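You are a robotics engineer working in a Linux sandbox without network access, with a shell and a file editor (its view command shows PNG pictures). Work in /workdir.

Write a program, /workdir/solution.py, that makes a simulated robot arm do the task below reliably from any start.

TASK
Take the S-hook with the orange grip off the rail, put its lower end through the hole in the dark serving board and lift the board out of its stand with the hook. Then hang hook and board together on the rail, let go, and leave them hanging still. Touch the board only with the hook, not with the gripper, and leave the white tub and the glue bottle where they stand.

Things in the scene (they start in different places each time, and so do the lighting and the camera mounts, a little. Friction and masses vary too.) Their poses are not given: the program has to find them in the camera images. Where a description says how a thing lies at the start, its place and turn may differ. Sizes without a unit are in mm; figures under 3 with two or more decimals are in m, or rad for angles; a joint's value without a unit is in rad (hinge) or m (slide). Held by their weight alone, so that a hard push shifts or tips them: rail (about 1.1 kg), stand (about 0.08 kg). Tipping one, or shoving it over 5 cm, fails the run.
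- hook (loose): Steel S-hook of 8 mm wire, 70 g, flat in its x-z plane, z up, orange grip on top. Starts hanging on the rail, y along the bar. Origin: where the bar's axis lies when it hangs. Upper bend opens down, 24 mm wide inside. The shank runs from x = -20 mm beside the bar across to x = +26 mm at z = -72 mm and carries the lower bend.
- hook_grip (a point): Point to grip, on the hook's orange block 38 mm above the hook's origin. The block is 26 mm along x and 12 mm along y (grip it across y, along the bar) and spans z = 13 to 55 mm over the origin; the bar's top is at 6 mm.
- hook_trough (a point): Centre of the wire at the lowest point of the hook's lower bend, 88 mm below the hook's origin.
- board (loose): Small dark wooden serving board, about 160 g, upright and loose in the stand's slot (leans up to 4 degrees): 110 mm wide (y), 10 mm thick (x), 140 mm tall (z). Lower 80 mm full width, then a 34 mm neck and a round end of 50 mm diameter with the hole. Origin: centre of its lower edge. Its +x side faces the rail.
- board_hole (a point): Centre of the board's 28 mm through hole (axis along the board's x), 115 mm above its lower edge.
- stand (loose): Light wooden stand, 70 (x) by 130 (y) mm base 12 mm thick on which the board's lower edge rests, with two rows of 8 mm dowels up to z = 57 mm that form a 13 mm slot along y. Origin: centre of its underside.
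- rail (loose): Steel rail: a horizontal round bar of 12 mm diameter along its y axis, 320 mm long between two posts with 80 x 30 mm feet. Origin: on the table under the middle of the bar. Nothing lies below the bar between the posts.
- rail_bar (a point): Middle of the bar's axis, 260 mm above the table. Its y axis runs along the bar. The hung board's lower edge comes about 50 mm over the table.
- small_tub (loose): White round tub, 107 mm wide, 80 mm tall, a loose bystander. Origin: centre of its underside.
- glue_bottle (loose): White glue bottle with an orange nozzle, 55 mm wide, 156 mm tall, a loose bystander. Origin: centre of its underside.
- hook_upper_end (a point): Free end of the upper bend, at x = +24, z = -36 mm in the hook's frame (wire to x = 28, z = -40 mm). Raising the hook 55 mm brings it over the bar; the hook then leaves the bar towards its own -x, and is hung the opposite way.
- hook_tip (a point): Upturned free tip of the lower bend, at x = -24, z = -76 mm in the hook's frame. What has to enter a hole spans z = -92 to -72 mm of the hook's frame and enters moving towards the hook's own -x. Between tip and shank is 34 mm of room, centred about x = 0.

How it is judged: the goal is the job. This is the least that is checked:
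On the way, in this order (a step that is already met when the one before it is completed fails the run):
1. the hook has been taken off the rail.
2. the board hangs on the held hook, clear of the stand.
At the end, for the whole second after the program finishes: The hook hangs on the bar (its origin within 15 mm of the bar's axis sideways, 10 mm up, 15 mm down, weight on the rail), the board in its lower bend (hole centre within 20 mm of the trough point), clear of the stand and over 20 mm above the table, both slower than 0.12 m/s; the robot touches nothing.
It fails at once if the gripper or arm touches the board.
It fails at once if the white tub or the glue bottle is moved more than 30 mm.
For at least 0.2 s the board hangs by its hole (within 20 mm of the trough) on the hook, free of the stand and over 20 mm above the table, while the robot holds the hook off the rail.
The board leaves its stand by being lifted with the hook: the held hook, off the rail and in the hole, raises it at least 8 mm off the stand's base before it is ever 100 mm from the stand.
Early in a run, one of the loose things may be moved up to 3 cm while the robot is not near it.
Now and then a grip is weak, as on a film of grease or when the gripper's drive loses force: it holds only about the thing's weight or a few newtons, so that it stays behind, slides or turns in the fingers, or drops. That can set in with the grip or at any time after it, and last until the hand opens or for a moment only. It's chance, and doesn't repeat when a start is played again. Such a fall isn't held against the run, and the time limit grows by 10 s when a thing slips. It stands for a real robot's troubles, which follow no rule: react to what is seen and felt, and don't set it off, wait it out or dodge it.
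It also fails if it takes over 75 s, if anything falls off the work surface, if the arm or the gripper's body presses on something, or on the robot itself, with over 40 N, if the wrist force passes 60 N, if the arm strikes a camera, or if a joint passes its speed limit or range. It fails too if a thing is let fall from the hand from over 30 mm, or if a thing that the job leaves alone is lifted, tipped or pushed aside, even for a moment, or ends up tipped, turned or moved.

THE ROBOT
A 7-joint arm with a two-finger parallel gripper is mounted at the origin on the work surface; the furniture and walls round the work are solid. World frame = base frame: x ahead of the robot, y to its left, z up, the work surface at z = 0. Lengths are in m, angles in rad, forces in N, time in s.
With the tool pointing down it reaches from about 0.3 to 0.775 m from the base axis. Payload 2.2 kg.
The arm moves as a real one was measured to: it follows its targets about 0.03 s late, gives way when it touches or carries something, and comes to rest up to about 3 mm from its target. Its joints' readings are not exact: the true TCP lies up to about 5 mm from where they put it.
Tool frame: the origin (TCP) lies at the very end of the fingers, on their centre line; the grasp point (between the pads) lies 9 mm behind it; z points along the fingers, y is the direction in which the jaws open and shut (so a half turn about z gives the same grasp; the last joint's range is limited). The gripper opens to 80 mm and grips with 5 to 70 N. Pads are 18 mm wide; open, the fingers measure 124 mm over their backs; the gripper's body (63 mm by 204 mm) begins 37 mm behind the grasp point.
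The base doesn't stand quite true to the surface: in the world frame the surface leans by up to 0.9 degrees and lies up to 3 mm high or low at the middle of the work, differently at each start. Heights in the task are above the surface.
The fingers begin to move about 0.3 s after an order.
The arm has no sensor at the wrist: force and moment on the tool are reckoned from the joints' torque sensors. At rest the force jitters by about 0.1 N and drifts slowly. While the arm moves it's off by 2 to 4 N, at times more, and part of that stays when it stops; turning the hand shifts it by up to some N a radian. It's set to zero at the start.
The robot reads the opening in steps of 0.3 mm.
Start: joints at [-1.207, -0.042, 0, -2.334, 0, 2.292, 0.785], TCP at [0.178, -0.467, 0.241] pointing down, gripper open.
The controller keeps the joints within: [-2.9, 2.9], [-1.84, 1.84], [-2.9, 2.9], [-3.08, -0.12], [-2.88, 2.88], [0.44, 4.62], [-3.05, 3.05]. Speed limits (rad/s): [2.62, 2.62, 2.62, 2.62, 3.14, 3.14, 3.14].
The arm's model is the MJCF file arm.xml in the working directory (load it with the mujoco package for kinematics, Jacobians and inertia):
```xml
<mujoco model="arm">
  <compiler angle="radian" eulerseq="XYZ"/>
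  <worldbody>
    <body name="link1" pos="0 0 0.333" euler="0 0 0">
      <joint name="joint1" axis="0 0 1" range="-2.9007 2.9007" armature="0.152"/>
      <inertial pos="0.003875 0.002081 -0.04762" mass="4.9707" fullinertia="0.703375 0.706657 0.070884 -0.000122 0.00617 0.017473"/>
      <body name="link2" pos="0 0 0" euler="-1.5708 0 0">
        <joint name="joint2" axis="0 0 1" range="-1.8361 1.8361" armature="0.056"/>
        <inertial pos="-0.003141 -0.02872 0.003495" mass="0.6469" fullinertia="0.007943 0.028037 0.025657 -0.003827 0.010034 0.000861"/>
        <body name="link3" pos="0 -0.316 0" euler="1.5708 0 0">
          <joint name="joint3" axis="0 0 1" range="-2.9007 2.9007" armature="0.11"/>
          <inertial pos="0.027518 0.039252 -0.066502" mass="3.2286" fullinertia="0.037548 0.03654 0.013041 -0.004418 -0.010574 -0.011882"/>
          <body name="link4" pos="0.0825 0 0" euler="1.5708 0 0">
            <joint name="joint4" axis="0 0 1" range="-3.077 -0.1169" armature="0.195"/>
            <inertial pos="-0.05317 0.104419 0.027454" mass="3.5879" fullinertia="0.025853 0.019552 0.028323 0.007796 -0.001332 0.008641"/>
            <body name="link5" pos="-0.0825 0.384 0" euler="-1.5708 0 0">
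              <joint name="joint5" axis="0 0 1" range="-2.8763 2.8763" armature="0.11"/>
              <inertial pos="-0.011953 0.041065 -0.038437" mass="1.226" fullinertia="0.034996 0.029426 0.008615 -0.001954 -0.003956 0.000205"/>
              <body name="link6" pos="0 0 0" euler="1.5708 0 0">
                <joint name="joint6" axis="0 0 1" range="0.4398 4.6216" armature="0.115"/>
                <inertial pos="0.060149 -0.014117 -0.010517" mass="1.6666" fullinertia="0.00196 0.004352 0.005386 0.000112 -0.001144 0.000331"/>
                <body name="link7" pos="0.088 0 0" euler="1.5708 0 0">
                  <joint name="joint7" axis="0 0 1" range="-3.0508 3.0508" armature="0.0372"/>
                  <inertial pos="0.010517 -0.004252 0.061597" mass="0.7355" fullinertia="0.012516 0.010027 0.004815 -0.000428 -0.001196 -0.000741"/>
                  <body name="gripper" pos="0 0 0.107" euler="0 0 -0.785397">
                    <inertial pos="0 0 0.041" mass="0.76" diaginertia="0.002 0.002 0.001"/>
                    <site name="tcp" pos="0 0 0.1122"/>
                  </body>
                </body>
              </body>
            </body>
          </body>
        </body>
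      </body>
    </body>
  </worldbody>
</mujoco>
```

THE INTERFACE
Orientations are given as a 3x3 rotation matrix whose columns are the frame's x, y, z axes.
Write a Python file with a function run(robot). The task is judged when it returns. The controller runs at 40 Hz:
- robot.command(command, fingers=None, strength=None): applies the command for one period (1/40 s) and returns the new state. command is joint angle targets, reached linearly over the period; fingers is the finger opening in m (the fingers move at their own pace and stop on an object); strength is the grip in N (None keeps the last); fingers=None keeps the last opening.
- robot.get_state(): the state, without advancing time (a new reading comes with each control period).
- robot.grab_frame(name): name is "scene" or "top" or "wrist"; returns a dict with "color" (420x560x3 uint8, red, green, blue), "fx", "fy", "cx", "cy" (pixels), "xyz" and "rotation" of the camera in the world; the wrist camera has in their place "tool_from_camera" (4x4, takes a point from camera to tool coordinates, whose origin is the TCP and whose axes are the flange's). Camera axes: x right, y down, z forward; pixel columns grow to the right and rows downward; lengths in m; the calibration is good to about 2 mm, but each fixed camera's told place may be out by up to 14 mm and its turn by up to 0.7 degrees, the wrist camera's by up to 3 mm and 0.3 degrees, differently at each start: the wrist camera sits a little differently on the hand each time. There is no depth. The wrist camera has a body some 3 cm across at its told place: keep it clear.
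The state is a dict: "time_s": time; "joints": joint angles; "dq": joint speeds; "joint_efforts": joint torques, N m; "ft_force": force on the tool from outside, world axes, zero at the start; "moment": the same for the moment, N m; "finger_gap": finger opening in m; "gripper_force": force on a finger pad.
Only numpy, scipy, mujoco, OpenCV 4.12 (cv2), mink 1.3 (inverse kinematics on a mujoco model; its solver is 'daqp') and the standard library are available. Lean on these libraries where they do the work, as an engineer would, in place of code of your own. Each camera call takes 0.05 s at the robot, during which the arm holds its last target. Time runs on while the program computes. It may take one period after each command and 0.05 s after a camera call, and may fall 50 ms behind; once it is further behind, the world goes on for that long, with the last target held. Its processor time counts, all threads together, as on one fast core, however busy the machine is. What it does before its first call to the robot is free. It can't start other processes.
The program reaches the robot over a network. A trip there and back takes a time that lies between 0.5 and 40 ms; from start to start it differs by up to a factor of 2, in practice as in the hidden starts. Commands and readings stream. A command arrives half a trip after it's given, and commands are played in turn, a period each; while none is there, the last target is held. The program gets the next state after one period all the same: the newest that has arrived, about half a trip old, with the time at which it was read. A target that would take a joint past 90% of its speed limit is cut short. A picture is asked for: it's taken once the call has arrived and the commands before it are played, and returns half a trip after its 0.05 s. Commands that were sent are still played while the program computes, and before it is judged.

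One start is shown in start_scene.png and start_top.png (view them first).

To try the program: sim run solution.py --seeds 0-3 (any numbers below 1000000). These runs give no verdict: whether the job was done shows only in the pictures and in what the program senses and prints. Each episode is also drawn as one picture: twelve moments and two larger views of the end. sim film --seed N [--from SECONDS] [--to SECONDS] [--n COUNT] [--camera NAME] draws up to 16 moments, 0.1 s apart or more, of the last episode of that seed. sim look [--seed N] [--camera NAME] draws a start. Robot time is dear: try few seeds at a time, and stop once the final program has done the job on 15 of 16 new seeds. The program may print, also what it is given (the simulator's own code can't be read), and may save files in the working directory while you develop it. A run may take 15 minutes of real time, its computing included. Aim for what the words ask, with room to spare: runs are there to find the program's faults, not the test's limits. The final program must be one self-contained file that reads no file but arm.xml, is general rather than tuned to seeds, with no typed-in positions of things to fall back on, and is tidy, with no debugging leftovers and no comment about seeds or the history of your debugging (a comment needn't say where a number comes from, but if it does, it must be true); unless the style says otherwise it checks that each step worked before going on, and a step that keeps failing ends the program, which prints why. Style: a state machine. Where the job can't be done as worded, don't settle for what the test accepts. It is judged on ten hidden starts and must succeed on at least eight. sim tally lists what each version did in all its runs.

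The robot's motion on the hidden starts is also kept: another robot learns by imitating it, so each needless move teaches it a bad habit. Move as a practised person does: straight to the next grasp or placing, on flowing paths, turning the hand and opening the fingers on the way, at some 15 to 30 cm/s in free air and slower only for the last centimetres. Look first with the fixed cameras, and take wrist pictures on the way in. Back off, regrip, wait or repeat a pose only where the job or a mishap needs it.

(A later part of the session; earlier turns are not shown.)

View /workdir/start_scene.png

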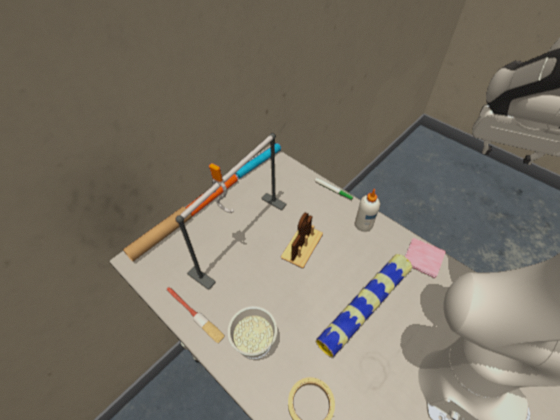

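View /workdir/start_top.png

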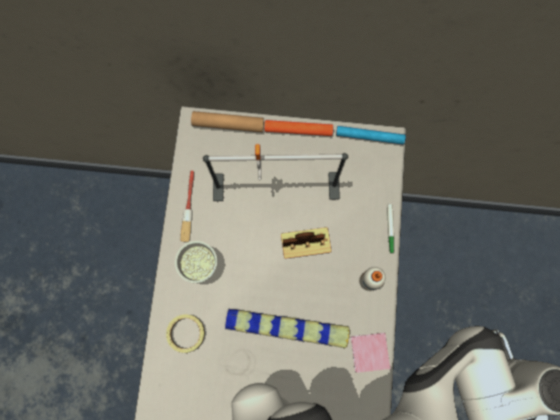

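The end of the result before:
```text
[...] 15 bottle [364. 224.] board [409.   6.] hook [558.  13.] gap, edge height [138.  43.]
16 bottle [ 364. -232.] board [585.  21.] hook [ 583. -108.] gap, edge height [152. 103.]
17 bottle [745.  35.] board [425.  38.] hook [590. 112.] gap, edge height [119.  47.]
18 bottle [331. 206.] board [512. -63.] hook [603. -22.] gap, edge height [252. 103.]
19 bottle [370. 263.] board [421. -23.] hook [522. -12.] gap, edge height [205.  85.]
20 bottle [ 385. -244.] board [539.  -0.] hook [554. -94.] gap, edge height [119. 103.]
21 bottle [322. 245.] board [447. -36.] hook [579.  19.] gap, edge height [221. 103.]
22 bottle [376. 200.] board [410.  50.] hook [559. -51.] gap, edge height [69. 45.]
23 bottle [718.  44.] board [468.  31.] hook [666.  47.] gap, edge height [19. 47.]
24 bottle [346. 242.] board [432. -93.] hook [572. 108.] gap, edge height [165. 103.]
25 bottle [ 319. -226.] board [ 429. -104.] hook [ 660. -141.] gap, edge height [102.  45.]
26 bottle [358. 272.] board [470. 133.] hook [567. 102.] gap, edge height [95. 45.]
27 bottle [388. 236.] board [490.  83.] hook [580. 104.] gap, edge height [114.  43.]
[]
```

```bash
cd /workdir && cp solution.py dev/v3.py && sim run solution.py --seeds 100-103
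```

```text
seed 100: ran (16.45 s, 0.26 s of it while the program computed)
  peaks (forces smoothed over 0.04 s; joint_speed as a share of its limit): {'wrist_N': 3.31, 'joint_speed': 0.23}
  printed:
    15.2 s: hook and board hang still on the rail
seed 101: ran (17.55 s, 0.21 s of it while the program computed)
  peaks (forces smoothed over 0.04 s; joint_speed as a share of its limit): {'wrist_N': 3.28, 'joint_speed': 0.28}
  printed:
    16.2 s: hook and board hang still on the rail
seed 102: ran (18.07 s, 0.31 s of it while the program computed)
  peaks (forces smoothed over 0.04 s; joint_speed as a share of its limit): {'wrist_N': 3.07, 'joint_speed': 0.29}
  printed:
    16.8 s: hook and board hang still on the rail
seed 103: ran (17.41 s, 0.28 s of it while the program computed)
  peaks (forces smoothed over 0.04 s; joint_speed as a share of its limit): {'wrist_N': 2.84, 'joint_speed': 0.33}
  printed:
    16.1 s: hook and board hang still on the rail
seed 100 drawn, picture: /workdir/pics/film_57_100.png
seed 101 drawn, picture: /workdir/pics/film_57_101.png
seed 102 drawn, picture: /workdir/pics/film_57_102.png
seed 103 drawn, picture: /workdir/pics/film_57_103.png
4 run
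```

View /workdir/pics/film_57_100.png

View /workdir/pics/film_57_101.png

View /workdir/pics/film_57_102.png

View /workdir/pics/film_57_103.png

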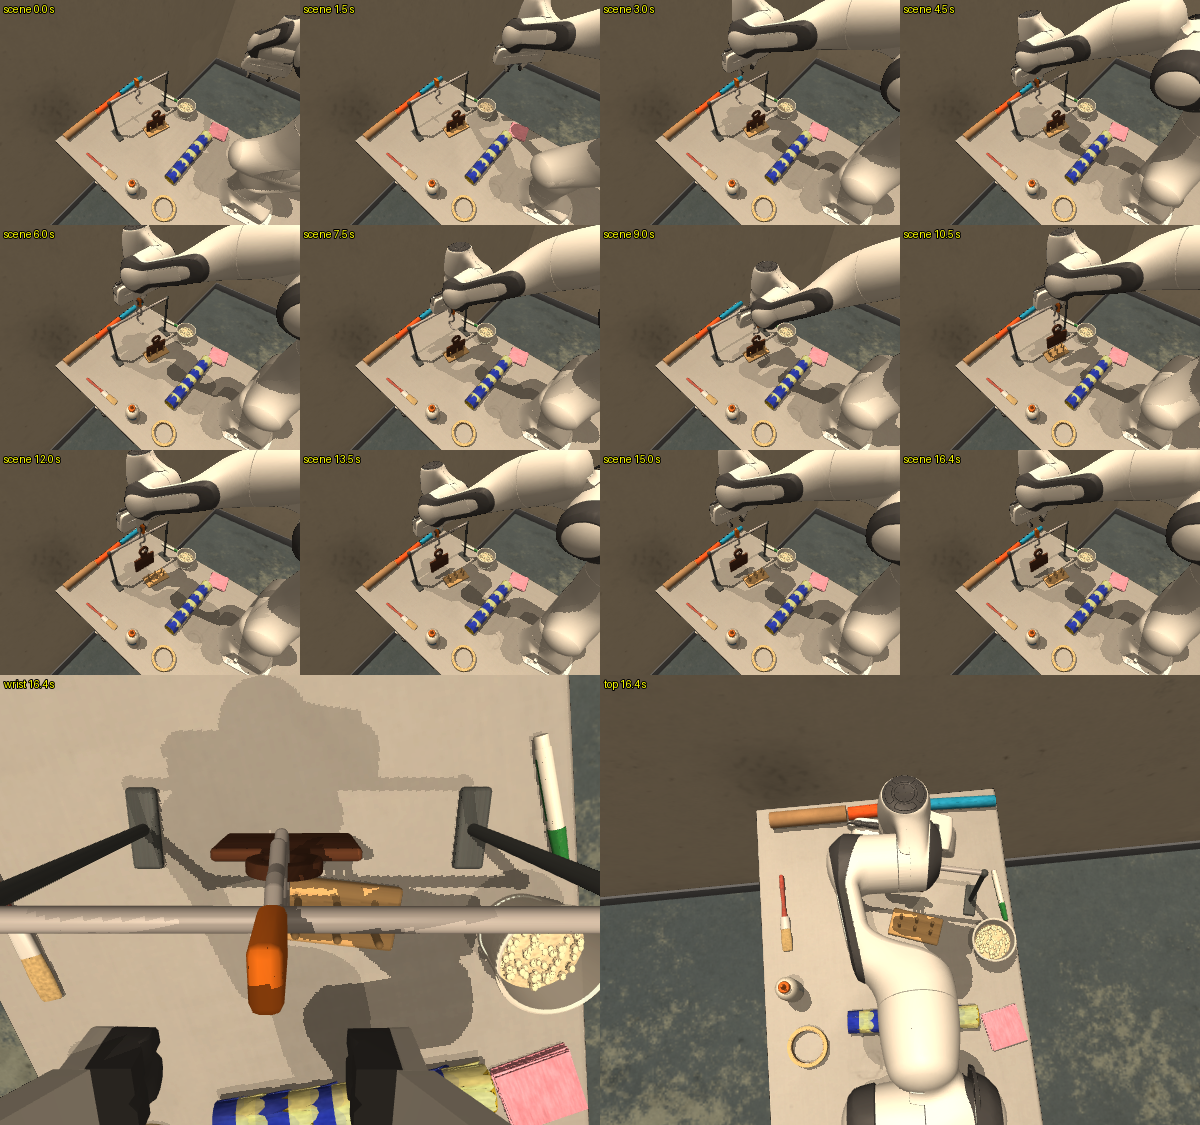

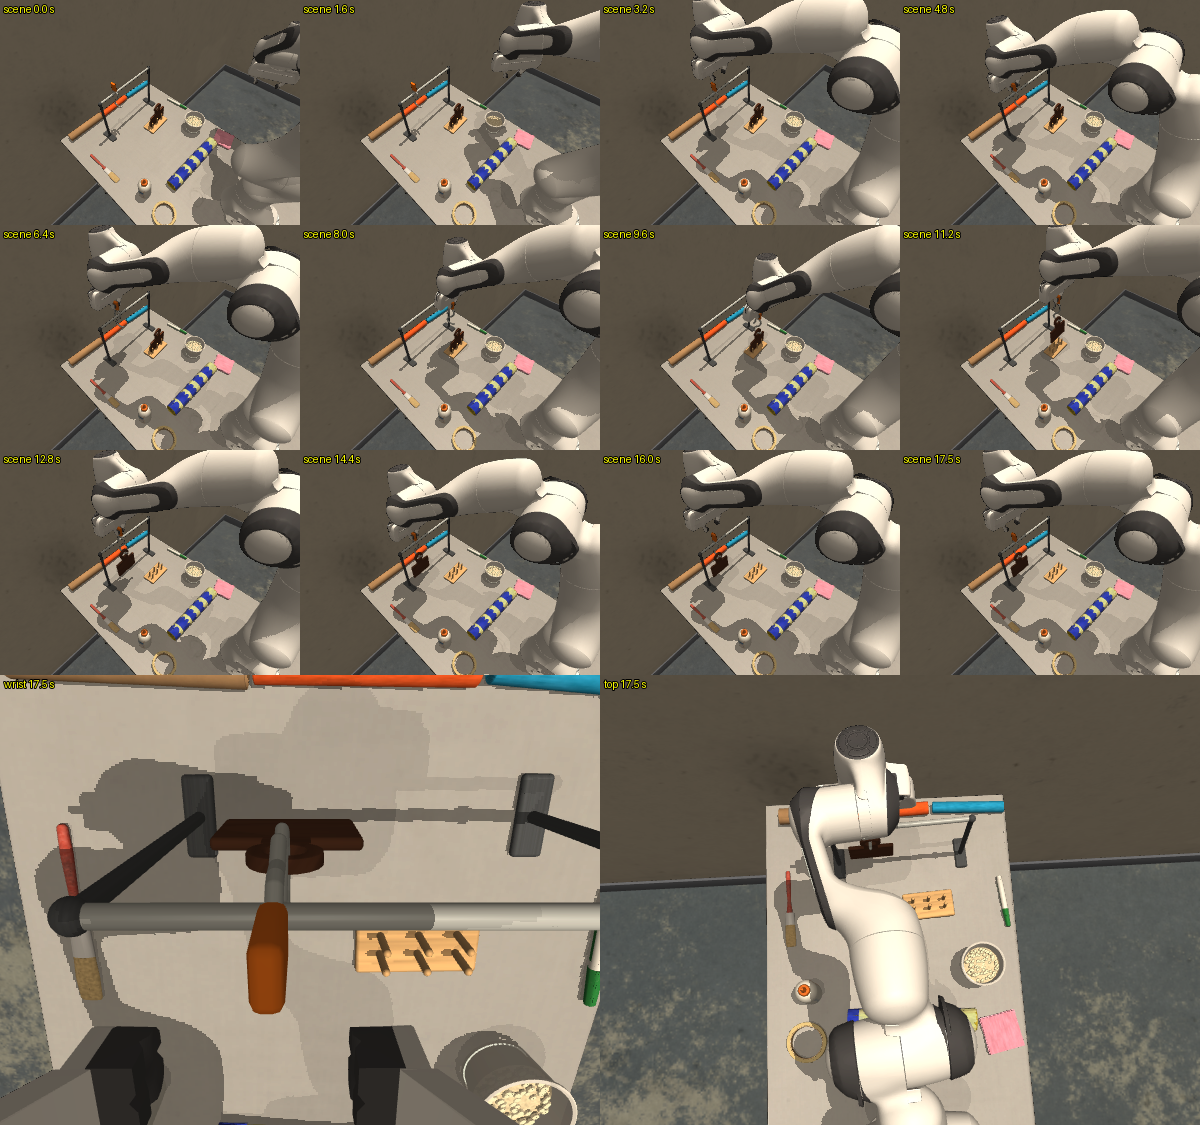

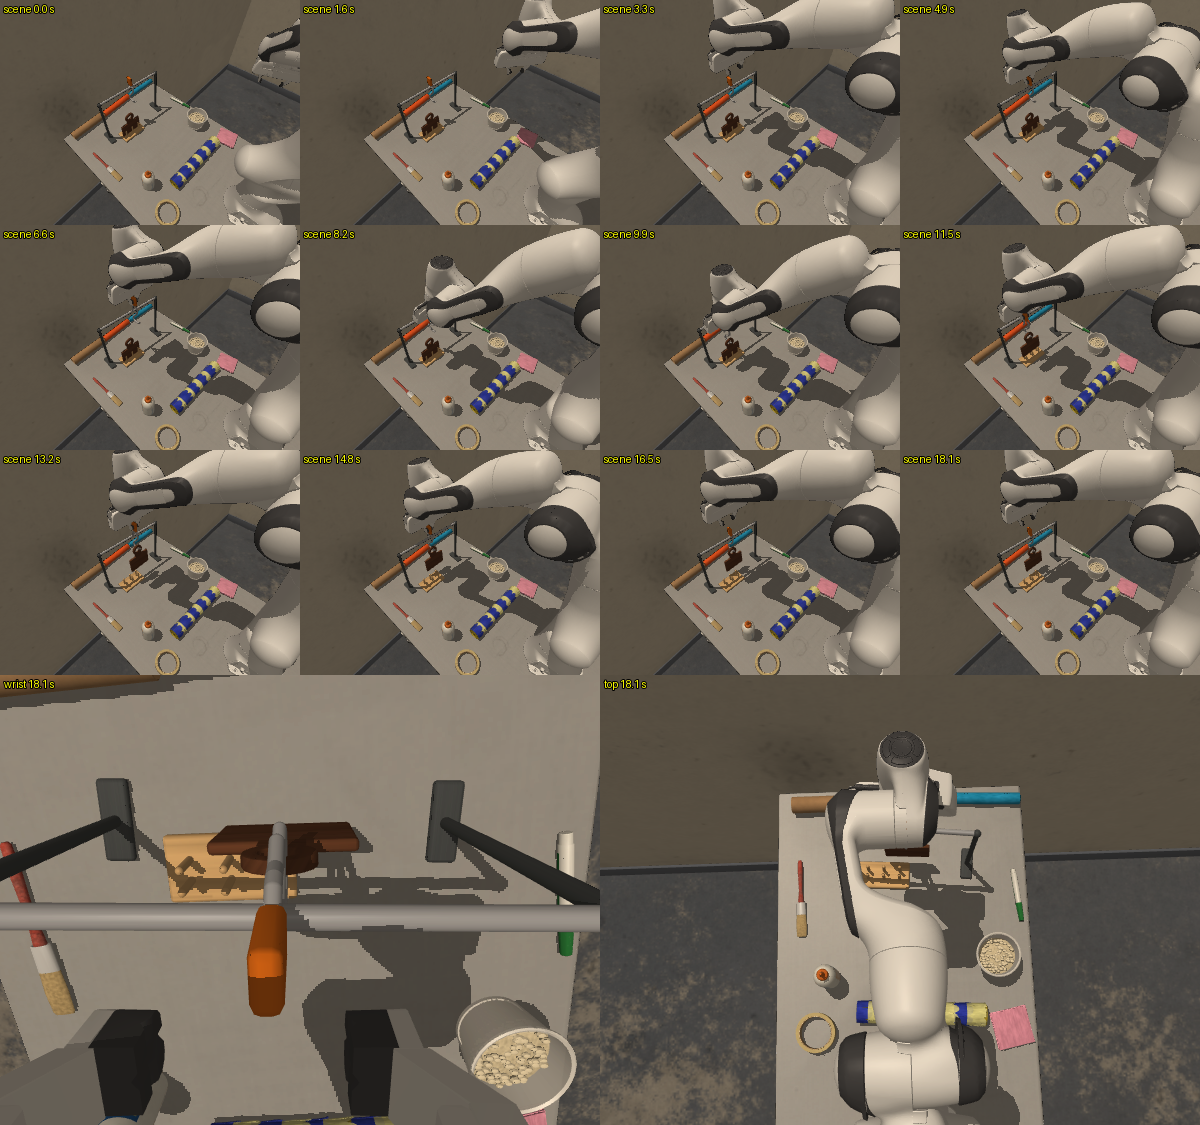

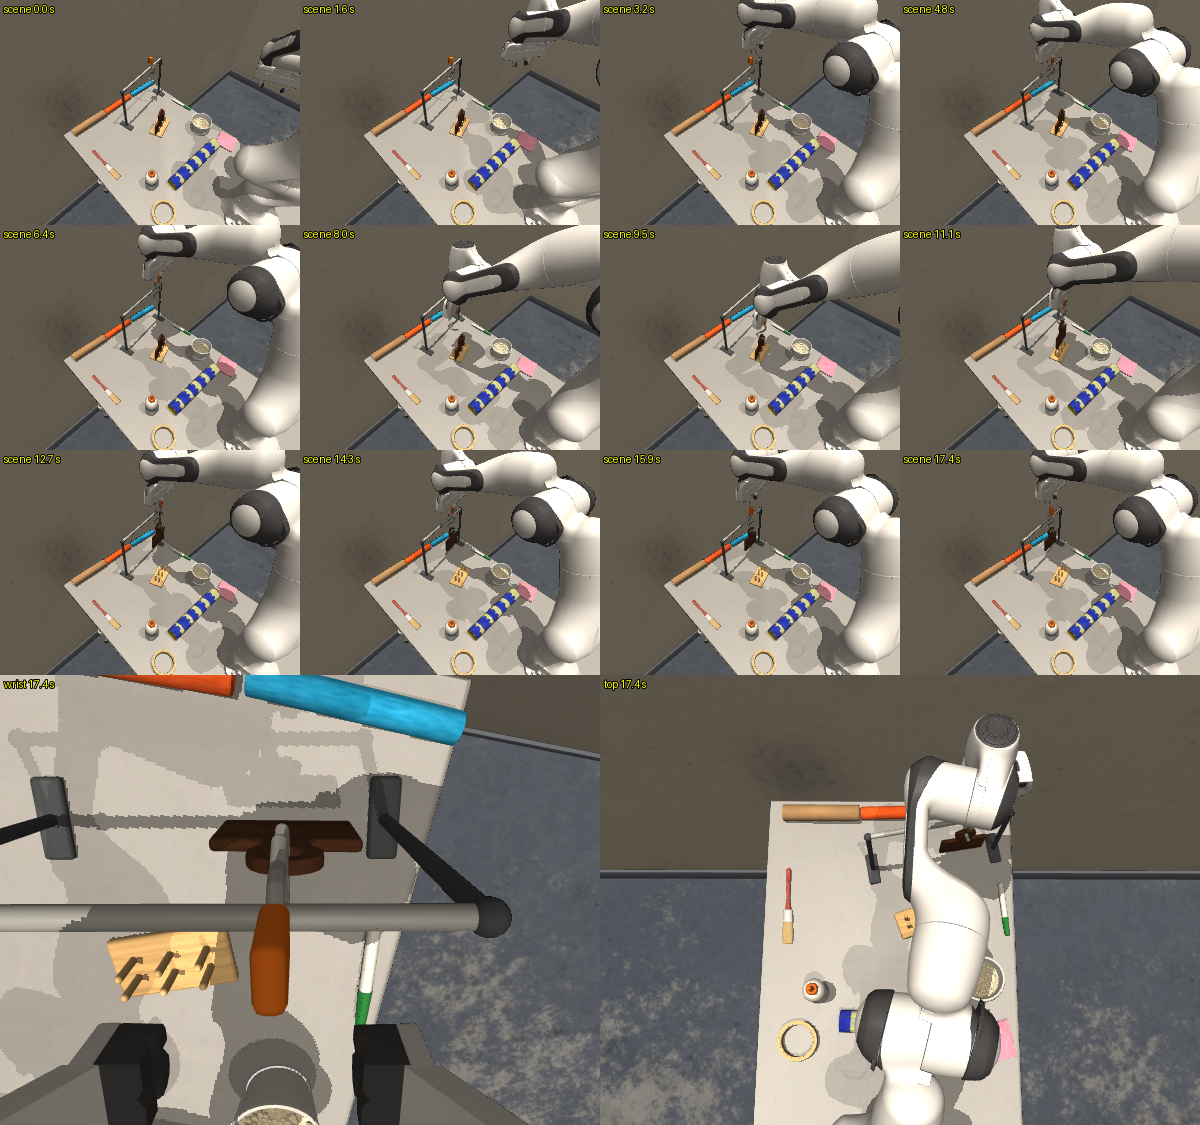

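```bash
cd /workdir && sim run solution.py --seeds 104-107
```

```text
seed 104: ran (20.97 s, 0.23 s of it while the program computed)
  peaks (forces smoothed over 0.04 s; joint_speed as a share of its limit): {'wrist_N': 4.87, 'joint_speed': 0.29}
  printed:
    14.1 s, hang: the bar is not in the hook's upper bend
    19.7 s: hook and board hang still on the rail
seed 105: ran (17.5 s, 0.38 s of it while the program computed)
  peaks (forces smoothed over 0.04 s; joint_speed as a share of its limit): {'wrist_N': 2.61, 'joint_speed': 0.36}
  printed:
    16.2 s: hook and board hang still on the rail
seed 106: ran (17.2 s, 0.26 s of it while the program computed)
  peaks (forces smoothed over 0.04 s; joint_speed as a share of its limit): {'wrist_N': 2.38, 'joint_speed': 0.27}
  printed:
    15.9 s: hook and board hang still on the rail
seed 107: ran (20.43 s, 0.24 s of it while the program computed)
  peaks (forces smoothed over 0.04 s; joint_speed as a share of its limit): {'wrist_N': 3.41, 'joint_speed': 0.26}
  printed:
    4.9 s, unhook: the grip has lost its force
    19.1 s: hook and board hang still on the rail
seed 104 drawn, picture: /workdir/pics/film_61_104.png
seed 105 drawn, picture: /workdir/pics/film_61_105.png
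seed 106 drawn, picture: /workdir/pics/film_61_106.png
seed 107 drawn, picture: /workdir/pics/film_61_107.png
4 run
```

View /workdir/pics/film_61_104.png

```bash
cd /workdir && sim film --seed 104 --from 10 --to 19 --n 16 --camera wrist
```

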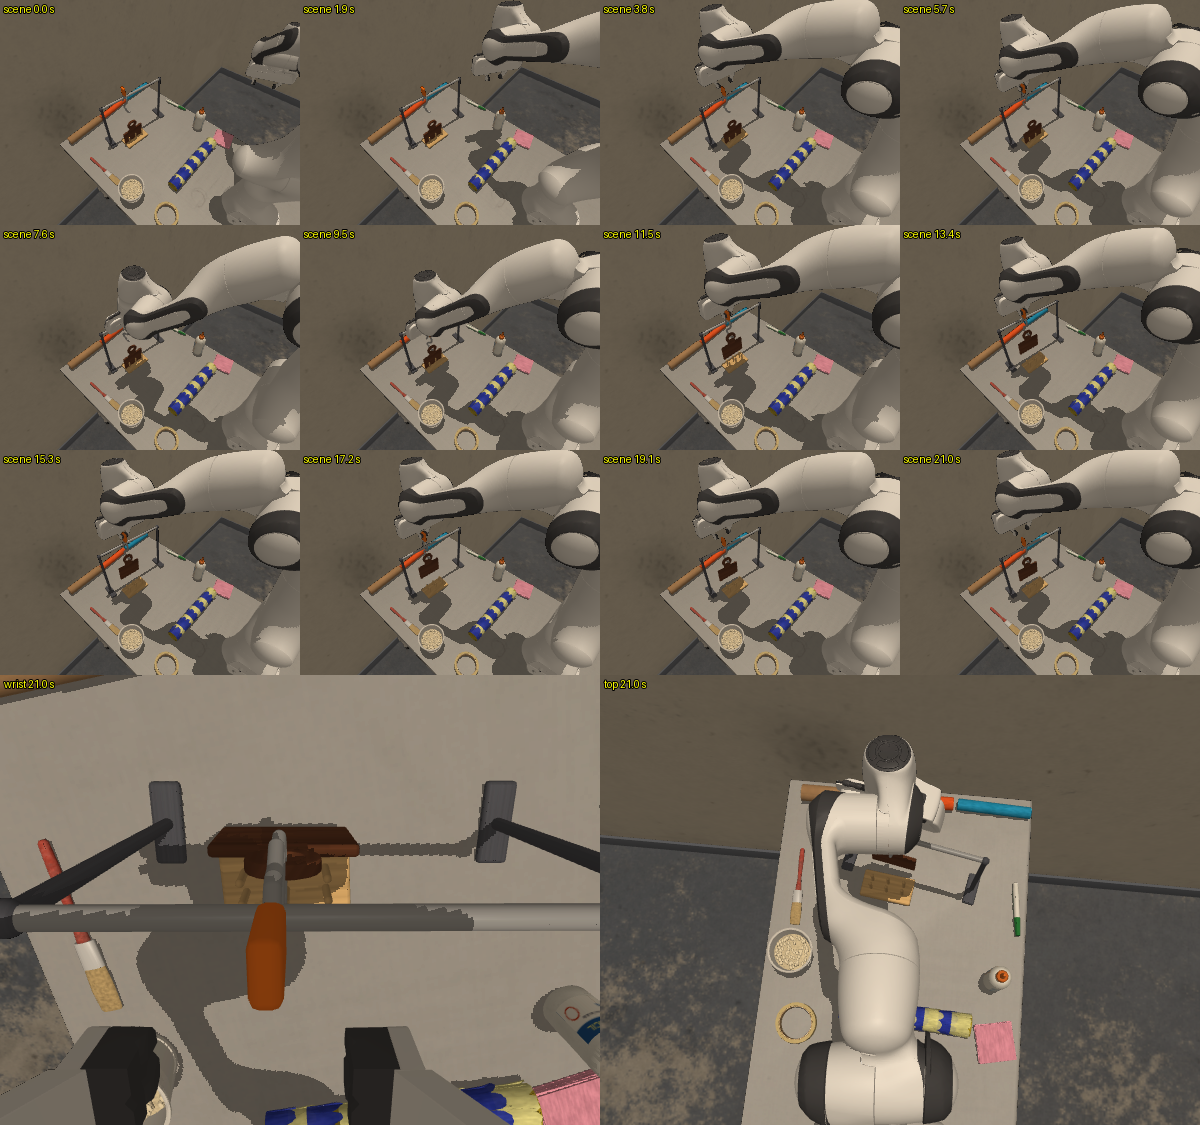

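```text
picture: /workdir/pics/part_2_104.png
```

View /workdir/pics/part_2_104.png

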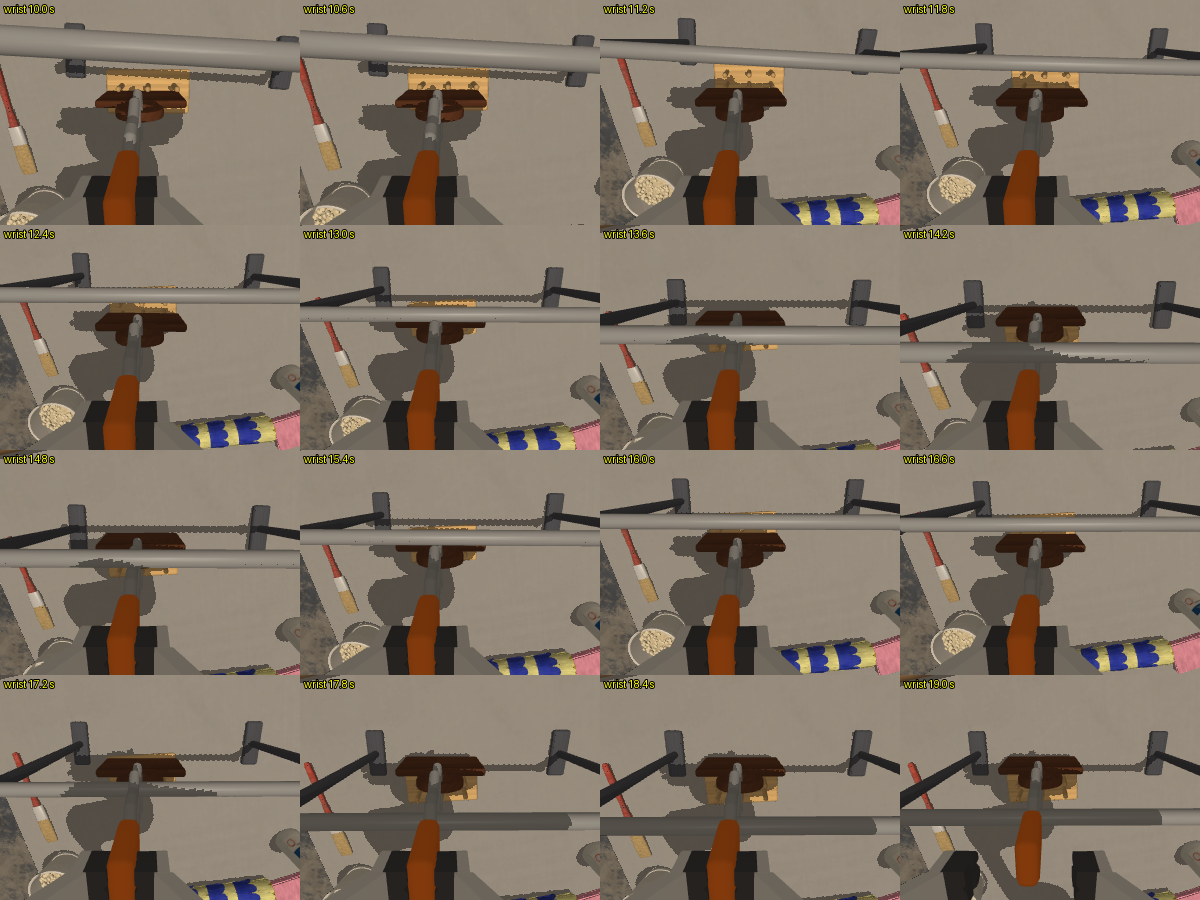

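View /workdir/pics/film_61_105.png

View /workdir/pics/film_61_106.png

View /workdir/pics/film_61_107.png

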